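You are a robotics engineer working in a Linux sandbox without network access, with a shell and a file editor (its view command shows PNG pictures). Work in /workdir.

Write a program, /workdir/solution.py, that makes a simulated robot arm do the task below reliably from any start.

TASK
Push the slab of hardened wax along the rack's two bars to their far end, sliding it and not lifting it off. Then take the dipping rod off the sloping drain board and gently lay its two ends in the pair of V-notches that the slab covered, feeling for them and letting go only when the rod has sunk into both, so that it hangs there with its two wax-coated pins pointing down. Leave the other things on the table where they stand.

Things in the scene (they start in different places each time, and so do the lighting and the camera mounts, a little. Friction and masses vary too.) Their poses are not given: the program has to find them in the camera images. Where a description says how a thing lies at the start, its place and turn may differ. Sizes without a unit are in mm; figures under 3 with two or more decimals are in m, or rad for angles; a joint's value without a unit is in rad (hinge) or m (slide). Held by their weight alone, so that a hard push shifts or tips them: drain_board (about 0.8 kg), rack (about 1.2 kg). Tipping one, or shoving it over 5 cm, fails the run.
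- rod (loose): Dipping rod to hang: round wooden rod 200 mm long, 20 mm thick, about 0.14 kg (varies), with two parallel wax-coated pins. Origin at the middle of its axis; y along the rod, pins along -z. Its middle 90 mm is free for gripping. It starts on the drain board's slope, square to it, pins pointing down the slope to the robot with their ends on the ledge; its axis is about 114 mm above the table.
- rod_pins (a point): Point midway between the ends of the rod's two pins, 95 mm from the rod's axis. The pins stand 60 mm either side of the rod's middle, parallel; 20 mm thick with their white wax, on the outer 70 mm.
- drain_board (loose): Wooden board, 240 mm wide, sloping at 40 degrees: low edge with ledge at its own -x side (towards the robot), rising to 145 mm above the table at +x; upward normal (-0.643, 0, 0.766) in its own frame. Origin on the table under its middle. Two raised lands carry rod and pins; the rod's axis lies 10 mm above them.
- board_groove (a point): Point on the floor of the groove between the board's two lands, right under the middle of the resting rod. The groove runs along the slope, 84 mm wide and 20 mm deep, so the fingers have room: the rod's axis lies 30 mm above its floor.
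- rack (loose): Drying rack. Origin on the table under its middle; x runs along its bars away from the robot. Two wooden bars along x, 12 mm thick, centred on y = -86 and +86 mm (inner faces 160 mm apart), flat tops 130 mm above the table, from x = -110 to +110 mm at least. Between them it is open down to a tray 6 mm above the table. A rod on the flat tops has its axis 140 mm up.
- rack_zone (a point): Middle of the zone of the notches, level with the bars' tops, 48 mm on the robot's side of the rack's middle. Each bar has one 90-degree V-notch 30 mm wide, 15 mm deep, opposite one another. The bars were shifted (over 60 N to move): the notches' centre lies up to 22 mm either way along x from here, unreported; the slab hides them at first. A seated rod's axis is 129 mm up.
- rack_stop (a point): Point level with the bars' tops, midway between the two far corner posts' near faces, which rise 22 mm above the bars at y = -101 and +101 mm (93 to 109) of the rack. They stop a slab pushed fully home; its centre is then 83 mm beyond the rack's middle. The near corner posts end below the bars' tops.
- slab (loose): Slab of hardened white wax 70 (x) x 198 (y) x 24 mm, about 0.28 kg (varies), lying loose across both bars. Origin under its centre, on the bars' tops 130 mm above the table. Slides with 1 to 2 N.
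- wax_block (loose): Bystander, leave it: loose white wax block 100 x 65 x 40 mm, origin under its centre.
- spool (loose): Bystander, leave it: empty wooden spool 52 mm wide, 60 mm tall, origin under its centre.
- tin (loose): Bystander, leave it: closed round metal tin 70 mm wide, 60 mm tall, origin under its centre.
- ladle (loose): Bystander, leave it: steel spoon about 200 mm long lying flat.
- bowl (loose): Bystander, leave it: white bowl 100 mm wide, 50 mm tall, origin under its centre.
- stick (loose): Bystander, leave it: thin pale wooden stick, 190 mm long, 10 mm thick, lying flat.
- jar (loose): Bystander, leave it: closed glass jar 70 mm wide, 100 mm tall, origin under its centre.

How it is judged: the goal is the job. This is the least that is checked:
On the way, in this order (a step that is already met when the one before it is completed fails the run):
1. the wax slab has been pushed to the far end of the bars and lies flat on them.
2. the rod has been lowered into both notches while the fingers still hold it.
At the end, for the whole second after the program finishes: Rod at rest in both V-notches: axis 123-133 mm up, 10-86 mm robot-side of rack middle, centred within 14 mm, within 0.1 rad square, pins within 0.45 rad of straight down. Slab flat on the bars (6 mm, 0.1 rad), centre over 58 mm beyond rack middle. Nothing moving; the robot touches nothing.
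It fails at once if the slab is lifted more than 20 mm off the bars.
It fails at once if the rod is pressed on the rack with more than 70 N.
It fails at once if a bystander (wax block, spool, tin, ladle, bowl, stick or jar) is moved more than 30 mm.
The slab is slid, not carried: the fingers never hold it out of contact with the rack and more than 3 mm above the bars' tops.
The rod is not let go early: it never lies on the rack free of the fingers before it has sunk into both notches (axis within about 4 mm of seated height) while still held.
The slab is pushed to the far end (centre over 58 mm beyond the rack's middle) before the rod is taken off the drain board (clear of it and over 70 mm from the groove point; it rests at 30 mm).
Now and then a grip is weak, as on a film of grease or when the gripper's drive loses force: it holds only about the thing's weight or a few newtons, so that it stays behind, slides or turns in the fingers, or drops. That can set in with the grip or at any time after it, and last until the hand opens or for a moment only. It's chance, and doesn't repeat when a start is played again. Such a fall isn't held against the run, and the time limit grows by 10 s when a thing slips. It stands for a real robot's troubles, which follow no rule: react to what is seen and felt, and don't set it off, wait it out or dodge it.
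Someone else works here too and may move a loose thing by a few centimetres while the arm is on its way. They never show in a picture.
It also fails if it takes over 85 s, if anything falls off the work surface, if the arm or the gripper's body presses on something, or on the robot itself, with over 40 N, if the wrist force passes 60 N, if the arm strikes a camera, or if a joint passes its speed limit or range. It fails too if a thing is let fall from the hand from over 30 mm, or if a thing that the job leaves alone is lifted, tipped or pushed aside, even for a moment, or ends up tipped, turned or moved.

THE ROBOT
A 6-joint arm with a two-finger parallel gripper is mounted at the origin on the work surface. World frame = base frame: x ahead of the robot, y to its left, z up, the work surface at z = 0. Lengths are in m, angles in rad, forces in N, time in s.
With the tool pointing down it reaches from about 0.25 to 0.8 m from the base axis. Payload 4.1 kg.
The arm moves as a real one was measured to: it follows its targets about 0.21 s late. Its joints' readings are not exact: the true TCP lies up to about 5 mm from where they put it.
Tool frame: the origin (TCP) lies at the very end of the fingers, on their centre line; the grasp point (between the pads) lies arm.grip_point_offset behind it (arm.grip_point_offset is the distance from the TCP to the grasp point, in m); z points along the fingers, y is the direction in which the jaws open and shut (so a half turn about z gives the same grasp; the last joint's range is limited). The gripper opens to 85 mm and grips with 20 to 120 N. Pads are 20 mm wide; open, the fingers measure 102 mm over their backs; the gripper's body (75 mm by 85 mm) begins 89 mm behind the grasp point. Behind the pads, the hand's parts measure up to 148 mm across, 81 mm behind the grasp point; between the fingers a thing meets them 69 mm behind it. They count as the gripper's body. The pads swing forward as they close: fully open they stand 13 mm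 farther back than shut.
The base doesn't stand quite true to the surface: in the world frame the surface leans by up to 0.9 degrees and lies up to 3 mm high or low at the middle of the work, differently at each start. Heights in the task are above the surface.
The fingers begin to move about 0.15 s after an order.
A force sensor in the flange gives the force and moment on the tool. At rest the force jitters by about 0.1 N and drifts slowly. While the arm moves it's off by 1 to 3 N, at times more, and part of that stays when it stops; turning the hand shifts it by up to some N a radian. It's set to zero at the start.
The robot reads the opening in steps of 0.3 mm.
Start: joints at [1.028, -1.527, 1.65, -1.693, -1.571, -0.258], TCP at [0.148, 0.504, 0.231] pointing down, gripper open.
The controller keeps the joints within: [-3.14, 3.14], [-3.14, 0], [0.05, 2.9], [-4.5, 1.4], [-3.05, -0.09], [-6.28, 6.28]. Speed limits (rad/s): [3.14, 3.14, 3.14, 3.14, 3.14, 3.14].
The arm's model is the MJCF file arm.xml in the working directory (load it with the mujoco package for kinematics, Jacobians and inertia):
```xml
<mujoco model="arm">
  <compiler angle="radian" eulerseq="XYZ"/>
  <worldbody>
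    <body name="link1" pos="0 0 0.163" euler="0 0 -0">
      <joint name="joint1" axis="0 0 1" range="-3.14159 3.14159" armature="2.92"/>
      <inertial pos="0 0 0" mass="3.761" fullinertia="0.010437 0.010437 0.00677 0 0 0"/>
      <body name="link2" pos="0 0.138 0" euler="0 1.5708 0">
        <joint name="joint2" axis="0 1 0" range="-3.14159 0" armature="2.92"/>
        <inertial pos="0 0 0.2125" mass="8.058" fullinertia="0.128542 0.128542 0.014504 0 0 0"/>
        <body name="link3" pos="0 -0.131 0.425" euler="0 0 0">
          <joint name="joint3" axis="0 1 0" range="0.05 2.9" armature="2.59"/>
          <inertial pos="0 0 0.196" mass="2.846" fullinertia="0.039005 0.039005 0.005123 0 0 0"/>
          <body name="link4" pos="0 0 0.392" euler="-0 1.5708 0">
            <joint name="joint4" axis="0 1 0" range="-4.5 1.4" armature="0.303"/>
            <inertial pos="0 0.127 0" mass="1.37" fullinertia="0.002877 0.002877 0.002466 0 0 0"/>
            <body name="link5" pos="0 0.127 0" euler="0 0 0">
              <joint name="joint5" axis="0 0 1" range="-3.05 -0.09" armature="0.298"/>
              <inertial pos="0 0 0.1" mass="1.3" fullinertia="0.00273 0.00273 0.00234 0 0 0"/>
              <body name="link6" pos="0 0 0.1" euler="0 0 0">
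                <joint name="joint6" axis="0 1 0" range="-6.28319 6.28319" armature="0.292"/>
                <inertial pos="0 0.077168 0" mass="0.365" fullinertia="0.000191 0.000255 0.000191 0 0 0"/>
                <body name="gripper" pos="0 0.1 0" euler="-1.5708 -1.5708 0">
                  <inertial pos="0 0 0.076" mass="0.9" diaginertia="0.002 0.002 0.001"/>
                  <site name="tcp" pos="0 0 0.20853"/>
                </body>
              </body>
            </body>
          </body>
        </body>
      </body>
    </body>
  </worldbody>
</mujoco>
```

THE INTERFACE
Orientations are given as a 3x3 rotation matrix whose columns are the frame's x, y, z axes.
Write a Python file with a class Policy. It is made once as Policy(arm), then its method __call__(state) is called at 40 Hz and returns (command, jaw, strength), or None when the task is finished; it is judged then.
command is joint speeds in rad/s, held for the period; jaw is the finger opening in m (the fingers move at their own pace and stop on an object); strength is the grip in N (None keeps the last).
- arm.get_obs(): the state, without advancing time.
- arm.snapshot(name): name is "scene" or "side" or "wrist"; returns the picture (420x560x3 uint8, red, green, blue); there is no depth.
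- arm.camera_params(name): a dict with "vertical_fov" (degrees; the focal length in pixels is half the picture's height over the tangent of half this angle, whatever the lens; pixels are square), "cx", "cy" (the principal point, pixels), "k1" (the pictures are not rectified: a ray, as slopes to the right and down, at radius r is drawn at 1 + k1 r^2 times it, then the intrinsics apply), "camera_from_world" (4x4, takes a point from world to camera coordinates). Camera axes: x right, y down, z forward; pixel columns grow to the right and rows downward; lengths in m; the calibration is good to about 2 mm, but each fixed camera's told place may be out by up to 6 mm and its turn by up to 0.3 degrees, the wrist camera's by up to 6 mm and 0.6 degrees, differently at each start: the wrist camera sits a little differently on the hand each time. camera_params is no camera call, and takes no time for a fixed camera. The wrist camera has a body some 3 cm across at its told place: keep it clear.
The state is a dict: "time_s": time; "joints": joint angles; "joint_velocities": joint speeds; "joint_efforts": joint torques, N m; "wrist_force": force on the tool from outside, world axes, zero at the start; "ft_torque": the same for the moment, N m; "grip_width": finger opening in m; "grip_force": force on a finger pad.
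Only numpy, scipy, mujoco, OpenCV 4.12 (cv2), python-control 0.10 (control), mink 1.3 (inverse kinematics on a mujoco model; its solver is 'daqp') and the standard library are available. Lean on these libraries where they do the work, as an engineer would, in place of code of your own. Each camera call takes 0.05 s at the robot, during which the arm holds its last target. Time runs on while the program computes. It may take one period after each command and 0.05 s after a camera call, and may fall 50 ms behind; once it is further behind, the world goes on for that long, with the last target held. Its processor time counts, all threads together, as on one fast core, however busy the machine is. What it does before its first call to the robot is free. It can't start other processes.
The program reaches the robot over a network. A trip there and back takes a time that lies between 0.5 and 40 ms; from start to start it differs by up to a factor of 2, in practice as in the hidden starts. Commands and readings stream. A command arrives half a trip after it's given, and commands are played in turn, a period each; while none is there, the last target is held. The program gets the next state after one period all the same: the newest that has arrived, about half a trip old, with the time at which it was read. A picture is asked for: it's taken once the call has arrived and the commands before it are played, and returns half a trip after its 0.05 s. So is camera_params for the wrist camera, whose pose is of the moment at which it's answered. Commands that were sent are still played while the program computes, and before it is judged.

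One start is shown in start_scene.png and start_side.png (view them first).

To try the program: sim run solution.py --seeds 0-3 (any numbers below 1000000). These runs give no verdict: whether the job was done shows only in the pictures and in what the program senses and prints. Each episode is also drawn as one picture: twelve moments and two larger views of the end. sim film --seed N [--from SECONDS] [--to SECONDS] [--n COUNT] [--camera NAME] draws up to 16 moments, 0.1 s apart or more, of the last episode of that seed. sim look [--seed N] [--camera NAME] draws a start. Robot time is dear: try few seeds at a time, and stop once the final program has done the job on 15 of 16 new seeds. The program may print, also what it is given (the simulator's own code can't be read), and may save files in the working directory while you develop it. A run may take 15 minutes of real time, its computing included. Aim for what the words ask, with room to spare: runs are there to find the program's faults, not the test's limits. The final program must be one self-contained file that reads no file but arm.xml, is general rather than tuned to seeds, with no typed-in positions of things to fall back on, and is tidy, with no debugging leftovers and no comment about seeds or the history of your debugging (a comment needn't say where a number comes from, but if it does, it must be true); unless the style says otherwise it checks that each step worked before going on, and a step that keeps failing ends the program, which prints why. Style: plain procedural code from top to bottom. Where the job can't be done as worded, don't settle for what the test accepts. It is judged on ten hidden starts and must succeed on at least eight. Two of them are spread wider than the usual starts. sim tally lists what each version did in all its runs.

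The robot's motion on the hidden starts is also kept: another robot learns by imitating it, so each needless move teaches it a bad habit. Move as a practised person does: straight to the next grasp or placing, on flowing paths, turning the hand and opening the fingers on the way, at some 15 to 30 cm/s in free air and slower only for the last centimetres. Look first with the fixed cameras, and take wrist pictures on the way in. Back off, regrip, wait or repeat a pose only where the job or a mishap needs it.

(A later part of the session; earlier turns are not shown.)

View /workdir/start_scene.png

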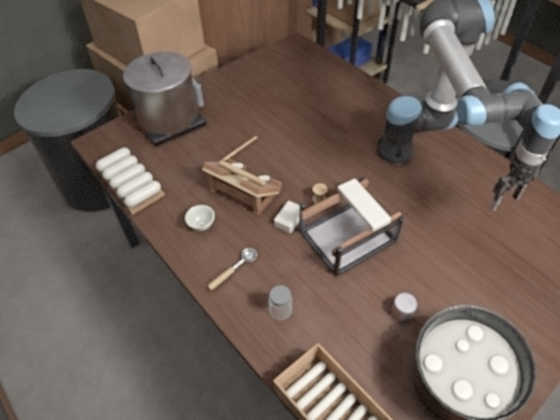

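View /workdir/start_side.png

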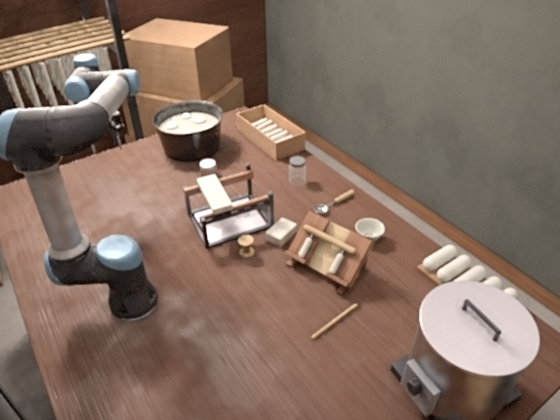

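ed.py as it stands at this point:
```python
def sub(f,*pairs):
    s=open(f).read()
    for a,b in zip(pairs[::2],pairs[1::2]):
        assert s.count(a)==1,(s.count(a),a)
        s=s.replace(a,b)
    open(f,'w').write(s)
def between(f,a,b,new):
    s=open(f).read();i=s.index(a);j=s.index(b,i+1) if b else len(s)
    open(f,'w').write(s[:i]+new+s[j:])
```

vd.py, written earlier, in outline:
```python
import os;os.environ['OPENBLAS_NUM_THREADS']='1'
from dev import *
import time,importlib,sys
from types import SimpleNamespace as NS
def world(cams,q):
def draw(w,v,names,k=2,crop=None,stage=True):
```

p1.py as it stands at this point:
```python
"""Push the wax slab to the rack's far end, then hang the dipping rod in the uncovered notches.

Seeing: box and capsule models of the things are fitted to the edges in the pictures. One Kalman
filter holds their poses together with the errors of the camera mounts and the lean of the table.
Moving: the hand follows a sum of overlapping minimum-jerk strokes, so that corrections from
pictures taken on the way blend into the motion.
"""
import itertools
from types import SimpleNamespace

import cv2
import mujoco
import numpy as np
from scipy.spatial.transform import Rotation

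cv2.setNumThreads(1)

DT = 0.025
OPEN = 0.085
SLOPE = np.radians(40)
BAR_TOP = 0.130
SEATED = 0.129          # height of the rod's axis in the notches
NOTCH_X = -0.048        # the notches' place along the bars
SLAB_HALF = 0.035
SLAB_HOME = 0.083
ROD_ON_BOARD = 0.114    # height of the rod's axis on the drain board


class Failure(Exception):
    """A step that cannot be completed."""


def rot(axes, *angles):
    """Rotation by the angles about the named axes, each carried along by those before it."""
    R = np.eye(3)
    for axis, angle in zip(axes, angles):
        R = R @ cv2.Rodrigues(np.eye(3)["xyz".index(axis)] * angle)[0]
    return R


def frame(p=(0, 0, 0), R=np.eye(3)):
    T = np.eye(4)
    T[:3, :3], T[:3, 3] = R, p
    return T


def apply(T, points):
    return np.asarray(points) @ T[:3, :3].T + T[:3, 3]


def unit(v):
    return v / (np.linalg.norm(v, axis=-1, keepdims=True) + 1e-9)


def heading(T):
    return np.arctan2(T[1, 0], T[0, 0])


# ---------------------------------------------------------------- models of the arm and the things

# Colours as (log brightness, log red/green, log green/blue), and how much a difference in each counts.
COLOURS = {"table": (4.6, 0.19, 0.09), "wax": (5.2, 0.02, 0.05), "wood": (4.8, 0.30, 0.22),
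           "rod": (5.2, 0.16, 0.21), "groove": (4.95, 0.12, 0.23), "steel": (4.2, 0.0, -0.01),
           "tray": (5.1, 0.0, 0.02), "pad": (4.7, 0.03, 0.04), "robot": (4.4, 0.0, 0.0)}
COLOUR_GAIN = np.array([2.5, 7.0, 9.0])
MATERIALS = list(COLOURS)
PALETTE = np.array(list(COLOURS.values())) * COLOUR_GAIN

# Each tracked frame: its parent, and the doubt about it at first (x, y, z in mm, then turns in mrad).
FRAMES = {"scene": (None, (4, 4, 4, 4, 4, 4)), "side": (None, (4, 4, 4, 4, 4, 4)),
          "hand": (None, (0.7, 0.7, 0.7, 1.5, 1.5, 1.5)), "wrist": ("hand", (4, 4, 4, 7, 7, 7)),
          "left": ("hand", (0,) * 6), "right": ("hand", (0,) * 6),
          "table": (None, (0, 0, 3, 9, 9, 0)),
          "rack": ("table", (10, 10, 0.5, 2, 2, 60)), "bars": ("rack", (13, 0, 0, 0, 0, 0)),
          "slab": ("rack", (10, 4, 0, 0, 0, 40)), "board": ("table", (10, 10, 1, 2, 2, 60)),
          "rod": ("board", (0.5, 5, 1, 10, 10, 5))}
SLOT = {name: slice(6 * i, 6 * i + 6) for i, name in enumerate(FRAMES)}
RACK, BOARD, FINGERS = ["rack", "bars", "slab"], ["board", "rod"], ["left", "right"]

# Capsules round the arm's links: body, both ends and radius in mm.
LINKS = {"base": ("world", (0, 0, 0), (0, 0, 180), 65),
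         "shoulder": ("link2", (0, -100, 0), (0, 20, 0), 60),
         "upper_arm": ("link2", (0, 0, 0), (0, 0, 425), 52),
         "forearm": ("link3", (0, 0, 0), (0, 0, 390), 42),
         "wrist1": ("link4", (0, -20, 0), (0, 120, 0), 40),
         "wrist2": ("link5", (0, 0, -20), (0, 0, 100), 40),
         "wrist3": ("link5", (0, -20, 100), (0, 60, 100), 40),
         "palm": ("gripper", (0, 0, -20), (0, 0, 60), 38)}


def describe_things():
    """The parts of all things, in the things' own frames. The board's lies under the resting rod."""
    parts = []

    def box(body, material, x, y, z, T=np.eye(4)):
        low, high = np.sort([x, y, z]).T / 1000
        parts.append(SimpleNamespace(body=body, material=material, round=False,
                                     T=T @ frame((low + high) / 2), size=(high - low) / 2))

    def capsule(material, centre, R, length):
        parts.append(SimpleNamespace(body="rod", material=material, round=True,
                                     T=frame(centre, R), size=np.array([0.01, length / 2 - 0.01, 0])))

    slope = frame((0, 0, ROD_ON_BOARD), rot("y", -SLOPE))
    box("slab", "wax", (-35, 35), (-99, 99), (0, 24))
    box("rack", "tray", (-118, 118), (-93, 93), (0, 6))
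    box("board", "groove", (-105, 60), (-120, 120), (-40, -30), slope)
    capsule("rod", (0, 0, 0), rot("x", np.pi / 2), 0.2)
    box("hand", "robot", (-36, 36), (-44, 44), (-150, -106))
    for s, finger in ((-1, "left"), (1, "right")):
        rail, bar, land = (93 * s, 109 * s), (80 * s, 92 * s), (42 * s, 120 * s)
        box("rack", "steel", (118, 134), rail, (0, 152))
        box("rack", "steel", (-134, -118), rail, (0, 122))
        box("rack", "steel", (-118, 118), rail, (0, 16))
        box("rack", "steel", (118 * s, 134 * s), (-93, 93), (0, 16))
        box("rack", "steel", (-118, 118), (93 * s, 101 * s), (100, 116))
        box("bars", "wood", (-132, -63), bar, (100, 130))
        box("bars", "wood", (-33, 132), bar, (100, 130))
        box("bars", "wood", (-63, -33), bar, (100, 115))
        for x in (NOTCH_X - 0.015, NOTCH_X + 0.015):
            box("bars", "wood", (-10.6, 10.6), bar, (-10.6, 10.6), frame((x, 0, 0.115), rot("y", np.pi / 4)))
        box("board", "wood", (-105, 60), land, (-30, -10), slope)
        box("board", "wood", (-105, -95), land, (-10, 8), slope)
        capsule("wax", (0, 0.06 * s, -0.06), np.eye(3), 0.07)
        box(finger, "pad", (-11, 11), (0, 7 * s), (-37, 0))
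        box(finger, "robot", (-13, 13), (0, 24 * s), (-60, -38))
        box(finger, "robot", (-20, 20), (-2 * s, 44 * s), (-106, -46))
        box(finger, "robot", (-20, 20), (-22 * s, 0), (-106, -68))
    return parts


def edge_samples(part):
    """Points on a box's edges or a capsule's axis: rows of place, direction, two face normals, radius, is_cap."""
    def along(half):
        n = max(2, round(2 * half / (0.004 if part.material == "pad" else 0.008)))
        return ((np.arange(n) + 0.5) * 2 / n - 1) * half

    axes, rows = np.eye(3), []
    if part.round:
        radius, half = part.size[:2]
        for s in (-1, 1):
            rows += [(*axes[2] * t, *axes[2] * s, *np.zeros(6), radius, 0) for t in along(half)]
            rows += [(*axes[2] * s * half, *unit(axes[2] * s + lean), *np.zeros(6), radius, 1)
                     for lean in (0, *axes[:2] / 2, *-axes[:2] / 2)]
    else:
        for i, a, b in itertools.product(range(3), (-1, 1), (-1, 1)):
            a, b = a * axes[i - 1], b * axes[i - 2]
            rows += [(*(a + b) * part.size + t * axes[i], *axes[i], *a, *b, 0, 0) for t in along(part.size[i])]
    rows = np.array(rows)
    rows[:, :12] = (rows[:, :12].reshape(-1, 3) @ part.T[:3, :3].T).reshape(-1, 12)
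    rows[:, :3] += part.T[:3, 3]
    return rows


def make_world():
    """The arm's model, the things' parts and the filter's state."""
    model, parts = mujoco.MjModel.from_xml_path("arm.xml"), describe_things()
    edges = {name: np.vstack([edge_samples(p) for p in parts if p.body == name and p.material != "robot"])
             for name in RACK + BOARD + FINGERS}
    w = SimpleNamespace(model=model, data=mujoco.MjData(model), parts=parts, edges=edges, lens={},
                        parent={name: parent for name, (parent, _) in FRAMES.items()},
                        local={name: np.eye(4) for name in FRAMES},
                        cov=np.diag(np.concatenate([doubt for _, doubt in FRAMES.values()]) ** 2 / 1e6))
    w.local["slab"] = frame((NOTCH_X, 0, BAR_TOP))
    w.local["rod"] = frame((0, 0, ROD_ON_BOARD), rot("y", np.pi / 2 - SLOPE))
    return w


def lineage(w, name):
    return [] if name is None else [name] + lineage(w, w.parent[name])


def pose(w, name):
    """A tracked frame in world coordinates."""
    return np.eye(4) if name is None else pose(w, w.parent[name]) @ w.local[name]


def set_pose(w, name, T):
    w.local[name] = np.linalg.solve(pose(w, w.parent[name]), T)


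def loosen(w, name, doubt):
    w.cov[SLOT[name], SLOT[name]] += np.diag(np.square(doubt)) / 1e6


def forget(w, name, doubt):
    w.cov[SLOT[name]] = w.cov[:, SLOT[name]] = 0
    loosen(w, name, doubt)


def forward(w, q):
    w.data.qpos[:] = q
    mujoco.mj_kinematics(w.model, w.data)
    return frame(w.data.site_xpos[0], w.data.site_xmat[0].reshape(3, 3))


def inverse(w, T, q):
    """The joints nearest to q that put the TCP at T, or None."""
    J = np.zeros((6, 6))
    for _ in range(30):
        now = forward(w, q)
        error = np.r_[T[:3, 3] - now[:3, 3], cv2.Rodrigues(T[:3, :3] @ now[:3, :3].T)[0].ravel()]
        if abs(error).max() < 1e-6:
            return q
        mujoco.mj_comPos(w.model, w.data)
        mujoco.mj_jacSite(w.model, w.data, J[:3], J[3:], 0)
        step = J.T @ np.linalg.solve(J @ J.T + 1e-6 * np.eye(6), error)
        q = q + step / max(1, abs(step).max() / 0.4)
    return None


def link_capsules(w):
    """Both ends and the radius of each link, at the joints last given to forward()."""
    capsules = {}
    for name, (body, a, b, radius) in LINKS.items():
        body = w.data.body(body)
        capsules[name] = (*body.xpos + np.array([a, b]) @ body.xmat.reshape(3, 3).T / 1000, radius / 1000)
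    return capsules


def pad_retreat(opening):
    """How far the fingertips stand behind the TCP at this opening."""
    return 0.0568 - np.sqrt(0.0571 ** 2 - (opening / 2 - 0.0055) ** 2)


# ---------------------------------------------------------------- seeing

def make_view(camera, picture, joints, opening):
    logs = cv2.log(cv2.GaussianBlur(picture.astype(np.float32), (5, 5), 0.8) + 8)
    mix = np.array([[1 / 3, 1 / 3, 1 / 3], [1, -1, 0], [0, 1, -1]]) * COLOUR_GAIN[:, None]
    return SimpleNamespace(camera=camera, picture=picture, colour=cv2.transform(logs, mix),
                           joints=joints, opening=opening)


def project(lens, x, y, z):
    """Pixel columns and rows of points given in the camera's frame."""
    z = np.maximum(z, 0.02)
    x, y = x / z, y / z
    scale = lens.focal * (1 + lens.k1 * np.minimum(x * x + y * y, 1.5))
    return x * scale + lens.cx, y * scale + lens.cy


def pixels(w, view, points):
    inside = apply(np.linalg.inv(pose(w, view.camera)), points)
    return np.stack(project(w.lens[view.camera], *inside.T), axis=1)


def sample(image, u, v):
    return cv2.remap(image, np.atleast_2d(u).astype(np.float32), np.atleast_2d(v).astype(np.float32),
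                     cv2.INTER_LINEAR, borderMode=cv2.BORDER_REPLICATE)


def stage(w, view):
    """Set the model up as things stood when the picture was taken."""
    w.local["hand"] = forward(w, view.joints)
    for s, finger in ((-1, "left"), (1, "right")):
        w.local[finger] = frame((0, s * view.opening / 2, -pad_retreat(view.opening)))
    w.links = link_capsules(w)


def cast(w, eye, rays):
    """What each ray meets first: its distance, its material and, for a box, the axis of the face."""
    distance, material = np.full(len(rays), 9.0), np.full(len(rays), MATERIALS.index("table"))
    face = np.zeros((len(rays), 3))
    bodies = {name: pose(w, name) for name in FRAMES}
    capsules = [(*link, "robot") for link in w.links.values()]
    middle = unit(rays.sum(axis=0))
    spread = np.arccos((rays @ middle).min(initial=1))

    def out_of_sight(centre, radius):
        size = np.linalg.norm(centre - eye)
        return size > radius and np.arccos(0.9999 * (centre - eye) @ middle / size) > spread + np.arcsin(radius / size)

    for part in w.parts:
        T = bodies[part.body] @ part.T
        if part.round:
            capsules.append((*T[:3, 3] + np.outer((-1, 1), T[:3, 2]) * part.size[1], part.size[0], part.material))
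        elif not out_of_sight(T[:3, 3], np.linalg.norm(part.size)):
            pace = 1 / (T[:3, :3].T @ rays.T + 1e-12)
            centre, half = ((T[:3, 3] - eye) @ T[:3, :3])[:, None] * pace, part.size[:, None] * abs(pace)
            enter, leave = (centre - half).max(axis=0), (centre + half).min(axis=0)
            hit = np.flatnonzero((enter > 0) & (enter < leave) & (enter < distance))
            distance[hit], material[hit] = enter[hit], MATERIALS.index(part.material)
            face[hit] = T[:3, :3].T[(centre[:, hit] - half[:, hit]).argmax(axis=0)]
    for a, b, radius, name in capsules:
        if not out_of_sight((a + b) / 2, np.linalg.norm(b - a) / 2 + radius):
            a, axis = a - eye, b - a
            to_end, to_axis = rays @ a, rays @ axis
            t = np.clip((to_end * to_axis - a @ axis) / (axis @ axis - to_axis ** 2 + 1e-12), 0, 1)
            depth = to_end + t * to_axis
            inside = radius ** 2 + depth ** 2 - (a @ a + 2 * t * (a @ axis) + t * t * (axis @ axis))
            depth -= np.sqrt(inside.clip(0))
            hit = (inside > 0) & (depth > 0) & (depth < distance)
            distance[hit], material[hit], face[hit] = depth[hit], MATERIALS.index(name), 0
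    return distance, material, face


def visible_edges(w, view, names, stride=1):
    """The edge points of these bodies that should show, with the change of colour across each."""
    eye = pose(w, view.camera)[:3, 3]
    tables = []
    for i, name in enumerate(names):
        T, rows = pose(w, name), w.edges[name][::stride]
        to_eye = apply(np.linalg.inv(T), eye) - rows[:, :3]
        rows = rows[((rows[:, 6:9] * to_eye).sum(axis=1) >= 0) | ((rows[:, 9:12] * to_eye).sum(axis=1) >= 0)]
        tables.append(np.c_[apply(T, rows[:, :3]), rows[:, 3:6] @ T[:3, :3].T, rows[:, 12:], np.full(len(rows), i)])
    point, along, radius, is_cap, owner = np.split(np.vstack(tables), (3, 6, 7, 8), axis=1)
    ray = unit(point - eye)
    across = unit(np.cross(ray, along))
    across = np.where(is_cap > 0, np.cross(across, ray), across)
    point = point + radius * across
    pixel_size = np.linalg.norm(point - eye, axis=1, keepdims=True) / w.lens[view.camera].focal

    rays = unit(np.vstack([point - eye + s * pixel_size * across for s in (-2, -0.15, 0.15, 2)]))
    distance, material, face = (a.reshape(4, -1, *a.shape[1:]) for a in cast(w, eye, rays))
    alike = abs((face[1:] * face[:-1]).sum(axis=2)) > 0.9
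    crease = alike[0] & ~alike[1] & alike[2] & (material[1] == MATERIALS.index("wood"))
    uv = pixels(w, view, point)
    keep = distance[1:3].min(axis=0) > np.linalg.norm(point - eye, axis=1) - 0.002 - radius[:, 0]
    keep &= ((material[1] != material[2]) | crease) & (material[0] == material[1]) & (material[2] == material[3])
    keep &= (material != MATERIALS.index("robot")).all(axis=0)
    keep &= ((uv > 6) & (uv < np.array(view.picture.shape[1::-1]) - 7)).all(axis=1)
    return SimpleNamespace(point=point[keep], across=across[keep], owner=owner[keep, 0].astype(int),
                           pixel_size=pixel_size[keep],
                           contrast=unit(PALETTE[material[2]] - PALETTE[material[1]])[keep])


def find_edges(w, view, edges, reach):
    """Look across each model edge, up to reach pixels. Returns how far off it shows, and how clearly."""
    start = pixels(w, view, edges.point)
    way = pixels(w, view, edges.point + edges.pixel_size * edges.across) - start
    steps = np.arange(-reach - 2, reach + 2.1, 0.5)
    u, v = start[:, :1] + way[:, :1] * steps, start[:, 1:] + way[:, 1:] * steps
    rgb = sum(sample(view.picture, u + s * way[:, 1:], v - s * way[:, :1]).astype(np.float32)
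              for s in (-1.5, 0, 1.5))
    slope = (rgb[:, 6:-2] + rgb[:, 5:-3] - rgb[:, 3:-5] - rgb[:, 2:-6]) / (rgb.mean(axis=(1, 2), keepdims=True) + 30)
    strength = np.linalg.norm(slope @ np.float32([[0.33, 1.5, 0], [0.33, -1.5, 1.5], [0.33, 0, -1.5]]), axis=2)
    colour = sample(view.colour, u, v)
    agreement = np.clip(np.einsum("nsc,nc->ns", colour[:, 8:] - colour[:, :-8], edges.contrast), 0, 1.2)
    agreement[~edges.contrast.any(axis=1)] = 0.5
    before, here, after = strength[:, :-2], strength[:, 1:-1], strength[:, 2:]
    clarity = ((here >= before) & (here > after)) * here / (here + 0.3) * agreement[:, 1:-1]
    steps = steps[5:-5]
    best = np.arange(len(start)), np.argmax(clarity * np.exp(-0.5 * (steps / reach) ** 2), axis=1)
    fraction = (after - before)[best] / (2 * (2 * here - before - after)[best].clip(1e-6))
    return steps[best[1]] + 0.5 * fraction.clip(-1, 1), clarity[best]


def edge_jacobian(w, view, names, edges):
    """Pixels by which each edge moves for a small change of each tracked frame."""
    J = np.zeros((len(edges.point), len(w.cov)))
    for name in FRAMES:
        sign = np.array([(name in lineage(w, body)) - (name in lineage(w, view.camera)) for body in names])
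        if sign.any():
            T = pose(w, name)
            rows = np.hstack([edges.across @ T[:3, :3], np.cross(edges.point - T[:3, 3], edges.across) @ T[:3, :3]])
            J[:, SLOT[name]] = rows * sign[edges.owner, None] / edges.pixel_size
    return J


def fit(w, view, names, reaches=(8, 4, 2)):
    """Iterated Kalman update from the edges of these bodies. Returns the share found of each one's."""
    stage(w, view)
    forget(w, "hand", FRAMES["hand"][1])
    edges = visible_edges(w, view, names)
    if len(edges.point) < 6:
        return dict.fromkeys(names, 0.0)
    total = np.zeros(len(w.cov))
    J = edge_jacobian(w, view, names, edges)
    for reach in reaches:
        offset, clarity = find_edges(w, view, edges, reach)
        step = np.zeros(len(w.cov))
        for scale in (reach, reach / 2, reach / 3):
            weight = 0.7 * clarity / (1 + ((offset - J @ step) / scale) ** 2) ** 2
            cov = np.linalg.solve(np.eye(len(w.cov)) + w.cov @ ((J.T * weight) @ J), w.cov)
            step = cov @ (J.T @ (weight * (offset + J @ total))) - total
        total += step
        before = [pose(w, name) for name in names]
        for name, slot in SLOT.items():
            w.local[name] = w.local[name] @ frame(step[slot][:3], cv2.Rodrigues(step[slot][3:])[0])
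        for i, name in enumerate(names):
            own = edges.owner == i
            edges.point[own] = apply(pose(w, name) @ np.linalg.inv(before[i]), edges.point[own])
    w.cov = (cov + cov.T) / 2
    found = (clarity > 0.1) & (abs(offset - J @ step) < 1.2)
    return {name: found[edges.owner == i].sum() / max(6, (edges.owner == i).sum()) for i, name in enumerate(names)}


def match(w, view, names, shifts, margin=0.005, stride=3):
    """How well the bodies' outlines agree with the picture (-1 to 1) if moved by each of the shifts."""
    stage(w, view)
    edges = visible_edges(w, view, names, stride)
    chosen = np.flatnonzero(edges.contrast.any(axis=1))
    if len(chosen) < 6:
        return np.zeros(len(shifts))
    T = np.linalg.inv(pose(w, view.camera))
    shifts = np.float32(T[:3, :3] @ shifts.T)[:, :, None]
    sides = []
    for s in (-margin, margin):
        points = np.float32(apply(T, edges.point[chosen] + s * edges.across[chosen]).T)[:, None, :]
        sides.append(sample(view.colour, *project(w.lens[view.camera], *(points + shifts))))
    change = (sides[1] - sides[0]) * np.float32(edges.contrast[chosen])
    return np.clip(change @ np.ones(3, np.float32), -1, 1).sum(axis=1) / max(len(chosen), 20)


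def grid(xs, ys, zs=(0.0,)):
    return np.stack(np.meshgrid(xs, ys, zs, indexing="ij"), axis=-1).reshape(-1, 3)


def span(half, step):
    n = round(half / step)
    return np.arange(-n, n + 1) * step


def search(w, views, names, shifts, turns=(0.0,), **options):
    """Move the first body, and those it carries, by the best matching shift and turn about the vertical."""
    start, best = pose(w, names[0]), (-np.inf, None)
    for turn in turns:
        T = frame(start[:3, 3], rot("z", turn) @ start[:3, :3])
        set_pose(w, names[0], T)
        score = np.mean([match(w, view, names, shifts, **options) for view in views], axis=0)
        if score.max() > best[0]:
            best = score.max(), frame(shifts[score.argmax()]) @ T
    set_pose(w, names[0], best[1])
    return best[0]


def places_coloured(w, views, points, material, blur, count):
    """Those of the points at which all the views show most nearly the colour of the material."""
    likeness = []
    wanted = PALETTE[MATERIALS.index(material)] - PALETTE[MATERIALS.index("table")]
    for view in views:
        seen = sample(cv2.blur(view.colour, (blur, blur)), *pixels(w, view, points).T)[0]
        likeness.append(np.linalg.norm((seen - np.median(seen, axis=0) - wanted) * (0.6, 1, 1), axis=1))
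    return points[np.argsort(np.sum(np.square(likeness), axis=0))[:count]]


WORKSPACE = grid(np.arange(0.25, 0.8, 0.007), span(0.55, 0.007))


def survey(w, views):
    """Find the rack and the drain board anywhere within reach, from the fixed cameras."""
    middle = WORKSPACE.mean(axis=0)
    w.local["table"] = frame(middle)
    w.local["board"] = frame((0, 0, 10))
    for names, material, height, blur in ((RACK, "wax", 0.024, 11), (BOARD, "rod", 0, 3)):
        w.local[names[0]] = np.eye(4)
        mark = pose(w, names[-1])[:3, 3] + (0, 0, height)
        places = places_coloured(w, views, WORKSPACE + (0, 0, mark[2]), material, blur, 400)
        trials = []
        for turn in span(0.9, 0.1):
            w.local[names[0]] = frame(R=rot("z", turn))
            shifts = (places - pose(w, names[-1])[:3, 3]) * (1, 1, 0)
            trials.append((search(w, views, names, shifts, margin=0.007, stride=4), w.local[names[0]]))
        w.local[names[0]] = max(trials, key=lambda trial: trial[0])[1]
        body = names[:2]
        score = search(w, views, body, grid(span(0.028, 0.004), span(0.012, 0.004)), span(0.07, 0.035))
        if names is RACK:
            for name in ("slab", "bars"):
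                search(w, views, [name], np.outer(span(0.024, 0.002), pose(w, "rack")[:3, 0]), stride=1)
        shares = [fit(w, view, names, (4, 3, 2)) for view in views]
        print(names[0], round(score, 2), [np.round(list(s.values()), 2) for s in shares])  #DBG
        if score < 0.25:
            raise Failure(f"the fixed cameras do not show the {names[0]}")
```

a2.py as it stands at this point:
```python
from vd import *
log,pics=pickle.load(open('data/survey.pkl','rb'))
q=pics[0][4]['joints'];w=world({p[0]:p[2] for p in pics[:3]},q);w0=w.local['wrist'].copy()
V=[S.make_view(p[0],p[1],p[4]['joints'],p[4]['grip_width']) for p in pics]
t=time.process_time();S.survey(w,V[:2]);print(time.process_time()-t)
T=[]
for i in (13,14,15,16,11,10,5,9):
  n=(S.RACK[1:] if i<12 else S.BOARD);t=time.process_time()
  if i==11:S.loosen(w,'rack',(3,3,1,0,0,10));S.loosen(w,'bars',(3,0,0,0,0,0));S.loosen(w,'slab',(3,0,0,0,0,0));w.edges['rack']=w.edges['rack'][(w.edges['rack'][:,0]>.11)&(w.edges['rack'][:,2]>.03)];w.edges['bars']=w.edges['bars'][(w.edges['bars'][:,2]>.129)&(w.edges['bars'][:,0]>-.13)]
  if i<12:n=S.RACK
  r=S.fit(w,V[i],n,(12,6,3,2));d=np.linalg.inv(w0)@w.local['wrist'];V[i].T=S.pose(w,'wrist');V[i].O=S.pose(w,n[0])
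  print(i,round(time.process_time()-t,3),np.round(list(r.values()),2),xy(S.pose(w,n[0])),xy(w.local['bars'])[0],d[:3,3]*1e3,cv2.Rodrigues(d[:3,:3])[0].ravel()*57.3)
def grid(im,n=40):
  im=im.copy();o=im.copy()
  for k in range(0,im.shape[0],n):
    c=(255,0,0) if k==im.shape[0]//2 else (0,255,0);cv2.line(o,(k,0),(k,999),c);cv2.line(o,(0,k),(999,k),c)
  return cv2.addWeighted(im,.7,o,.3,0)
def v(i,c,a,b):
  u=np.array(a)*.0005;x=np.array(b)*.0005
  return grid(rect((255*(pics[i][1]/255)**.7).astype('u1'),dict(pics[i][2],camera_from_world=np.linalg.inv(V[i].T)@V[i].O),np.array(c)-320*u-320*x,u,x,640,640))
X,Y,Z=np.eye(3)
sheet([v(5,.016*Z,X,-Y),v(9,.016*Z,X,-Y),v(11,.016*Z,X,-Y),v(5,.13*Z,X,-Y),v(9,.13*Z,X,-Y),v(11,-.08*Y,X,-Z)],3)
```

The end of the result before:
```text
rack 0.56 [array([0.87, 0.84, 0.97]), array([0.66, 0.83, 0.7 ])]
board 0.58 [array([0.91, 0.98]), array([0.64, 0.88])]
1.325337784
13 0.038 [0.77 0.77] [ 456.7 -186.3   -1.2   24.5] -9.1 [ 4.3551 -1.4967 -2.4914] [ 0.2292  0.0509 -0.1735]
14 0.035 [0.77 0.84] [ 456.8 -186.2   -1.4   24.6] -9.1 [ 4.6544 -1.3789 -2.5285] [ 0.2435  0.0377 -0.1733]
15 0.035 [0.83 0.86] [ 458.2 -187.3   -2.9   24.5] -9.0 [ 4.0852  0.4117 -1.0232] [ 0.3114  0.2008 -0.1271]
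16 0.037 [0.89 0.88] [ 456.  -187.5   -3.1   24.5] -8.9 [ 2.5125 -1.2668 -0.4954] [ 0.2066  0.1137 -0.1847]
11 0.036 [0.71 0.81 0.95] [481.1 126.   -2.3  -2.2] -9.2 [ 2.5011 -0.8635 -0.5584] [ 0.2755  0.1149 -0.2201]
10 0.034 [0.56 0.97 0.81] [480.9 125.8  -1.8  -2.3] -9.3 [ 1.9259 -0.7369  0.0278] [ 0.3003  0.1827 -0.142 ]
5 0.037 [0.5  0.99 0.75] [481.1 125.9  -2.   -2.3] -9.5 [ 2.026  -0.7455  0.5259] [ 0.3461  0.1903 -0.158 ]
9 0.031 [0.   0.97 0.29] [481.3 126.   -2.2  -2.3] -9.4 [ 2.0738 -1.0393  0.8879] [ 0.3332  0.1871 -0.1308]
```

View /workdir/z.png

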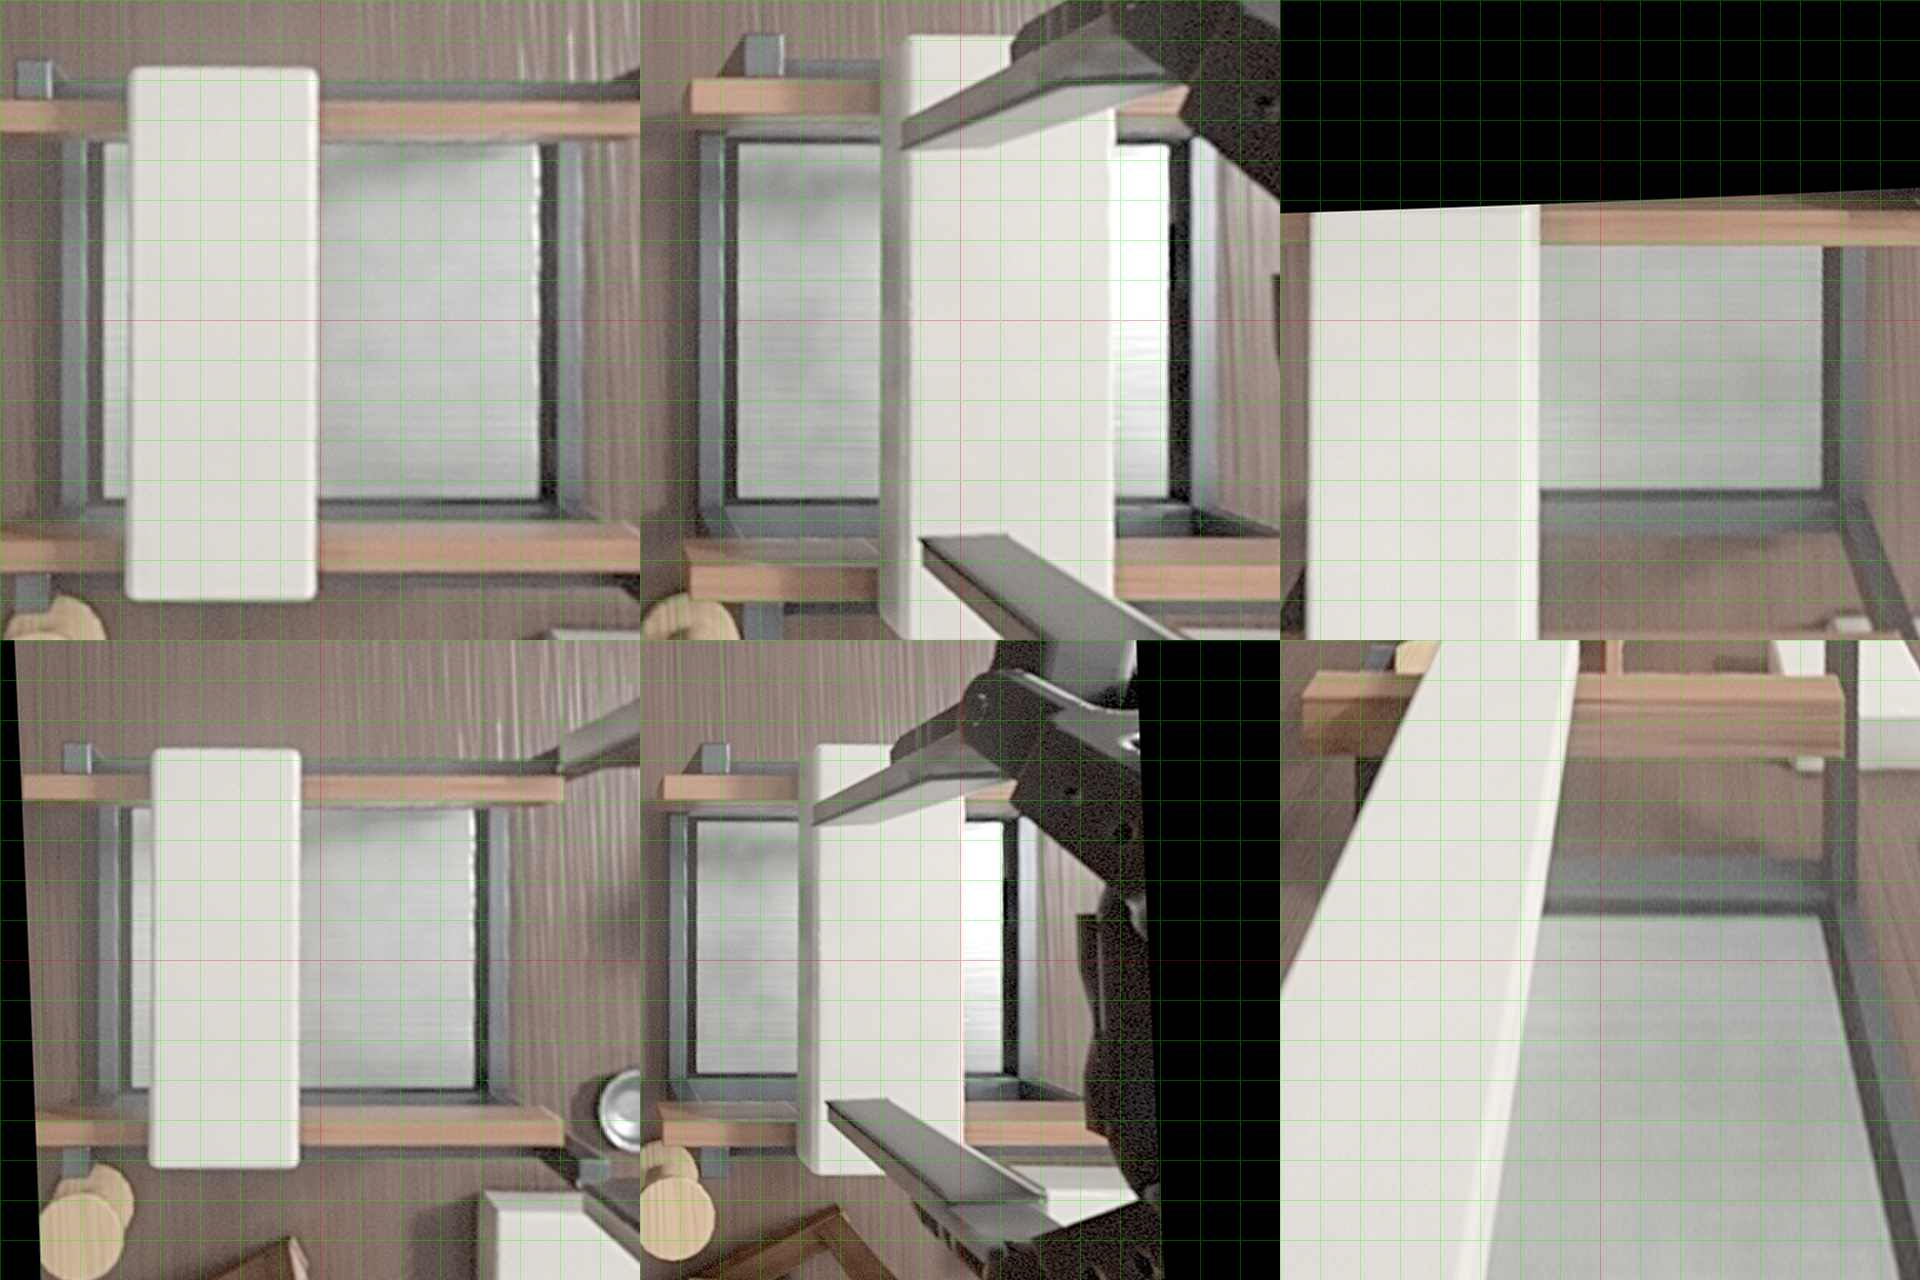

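```bash
cd /workdir; cat > e2.py <<'E'
from ed import *
f='p1.py'
sub(f,'box("rack", "tray", (-118, 118), (-93, 93), (0, 6))','box("rack", "tray", (-111, 111), (-91, 91), (4, 6))\n    box("rack", "steel", (-120, 120), (-93, 93), (0, 4))',
'(118, 134), rail','(118, 132), rail','(-134, -118), rail, (0, 122)','(-132, -118), rail, (0, 127)','rail, (0, 16)','rail, (0, 10)',
'(118 * s, 134 * s), (-93, 93), (0, 16)','(120 * s, 132 * s), (-93, 93), (0, 10)','(93 * s, 101 * s), (100, 116)','(93 * s, 103 * s), (90, 106)',
'(-132, -63), bar, (100','(-135, -63), bar, (102','(-33, 132), bar, (100','(-33, 135), bar, (102','bar, (100, 115)','bar, (102, 115)',
'''        for x in (NOTCH_X - 0.015, NOTCH_X + 0.015):
            box("bars", "wood", (-10.6, 10.6), bar, (-10.6, 10.6), frame((x, 0, 0.115), rot("y", np.pi / 4)))''',
'''        for flank in (-1, 1):
            box("bars", "wood", (0, 21.2 * flank), bar, (-15, 0),
                frame((NOTCH_X, 0, 0.115), rot("y", -flank * np.pi / 4)))''','(-10, 8), slope','(-10, 4), slope')
E
python e2.py; cat > a3.py <<'E'
from vd import *
import copy
log,pics=pickle.load(open('data/survey.pkl','rb'))
q=pics[0][4]['joints'];w=world({p[0]:p[2] for p in pics[:3]},q);w0=w.local['wrist'].copy()
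V=[S.make_view(p[0],p[1],p[4]['joints'],p[4]['grip_width']) for p in pics]
S.survey(w,V[:2]);T=[]
for i in (5,9,10,11,13,14,15,16):
  n=(S.RACK if i<12 else S.BOARD);r=S.fit(w,V[i],n,(12,6,3,2));d=np.linalg.inv(w0)@w.local['wrist']
  print(i,np.round(list(r.values()),2),xy(S.pose(w,n[0])),xy(w.local['bars'])[0],d[:3,3]*1e3,cv2.Rodrigues(d[:3,:3])[0].ravel()*57.3)
  if i in(5,9,14,16):T.append(draw(w,V[i],S.RACK+S.BOARD+S.FINGERS,1.75,stage=False))
sheet(T,2)
t=np.array([l[0]['time_s'] for l in log]);Q=np.array([l[0]['joints'] for l in log])
from scipy.interpolate import CubicSpline
cs=CubicSpline(t,Q)
for i in (4,7,8,12):
  p=pics[i];print(i,p[3],p[4]['time_s'],end=': ')
  for dt in np.arange(-.1,.011,.01):
    V[i].joints=cs(p[4]['time_s']+dt);print(f"{dt:.2f}:{S.match(w,V[i],S.RACK+S.BOARD,np.zeros((1,3)),.002,1)[0]:.2f}",end=' ')
  print()
print(log[55][0]['joint_velocities'],cs(t[55],1))
E
python a3.py
```

View /workdir/z.png

```text
rack 0.64 [array([0.82, 0.93, 0.98]), array([0.7 , 0.86, 0.74])]
board 0.6 [array([0.91, 0.98]), array([0.63, 0.87])]
5 [0.71 0.96 0.75] [484.9 127.1  -0.6  -2.1] -14.7 [ 4.0404 -1.1101 -0.375 ] [ 0.1033  0.1715 -0.45  ]
9 [0.86 0.81 0.35] [485.  127.7  -0.5  -2.1] -15.5 [ 3.5369 -0.9996 -0.302 ] [ 0.1143  0.2783 -0.3827]
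10 [0.76 0.95 0.81] [484.8 127.7  -2.9  -2.2] -15.4 [ 3.6068 -0.9646  2.0039] [ 0.189   0.2873 -0.3108]
11 [0.83 0.9  0.8 ] [483.3 125.5  -2.6  -2.2] -15.2 [ 1.0089 -1.6677  1.0262] [ 0.2479  0.3433 -0.2588]
13 [0.9  0.88] [ 456.9 -187.5   -3.8   24.6] -15.2 [ 1.6131 -1.5271  0.582 ] [ 0.2477  0.3037 -0.213 ]
14 [0.85 0.84] [ 456.7 -187.5   -4.2   24.6] -15.1 [ 1.9504 -1.4047  0.5074] [ 0.263   0.2651 -0.2112]
15 [0.88 0.88] [ 456.7 -187.7   -4.2   24.5] -15.1 [ 1.9019 -1.0787  0.3701] [ 0.2769  0.2716 -0.1864]
16 [0.88 0.88] [ 456.4 -187.6   -4.3   24.5] -15.1 [ 1.7993 -1.5177  0.6363] [ 0.2527  0.2558 -0.1971]
4 1.7417 1.8: -0.10:0.09 -0.09:0.24 -0.08:0.35 -0.07:0.52 -0.06:0.78 -0.05:0.69 -0.04:0.26 -0.03:0.10 -0.02:0.12 -0.01:0.18 -0.00:-0.02 0.01:-0.07 
7 4.0083 4.0667: -0.10:0.16 -0.09:0.26 -0.08:0.38 -0.07:0.57 -0.06:0.69 -0.05:0.71 -0.04:0.70 -0.03:0.59 -0.02:0.41 -0.01:0.29 -0.00:0.25 0.01:0.19 
8 4.2667 4.325: -0.10:0.02 -0.09:0.08 -0.08:0.24 -0.07:0.45 -0.06:0.73 -0.05:0.76 -0.04:0.71 -0.03:0.52 -0.02:0.34 -0.01:0.26 -0.00:0.18 0.01:0.11 
12 11.1083 11.1667: -0.10:0.00 -0.09:0.06 -0.08:0.19 -0.07:0.45 -0.06:0.77 -0.05:0.84 -0.04:0.56 -0.03:0.22 -0.02:0.08 -0.01:-0.04 -0.00:-0.10 0.01:-0.11 
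[-0.5948 -0.0088 -0.1664  0.1789  0.0025 -1.5852] [-0.595  -0.0089 -0.1656  0.1785  0.0024 -1.5954]
```

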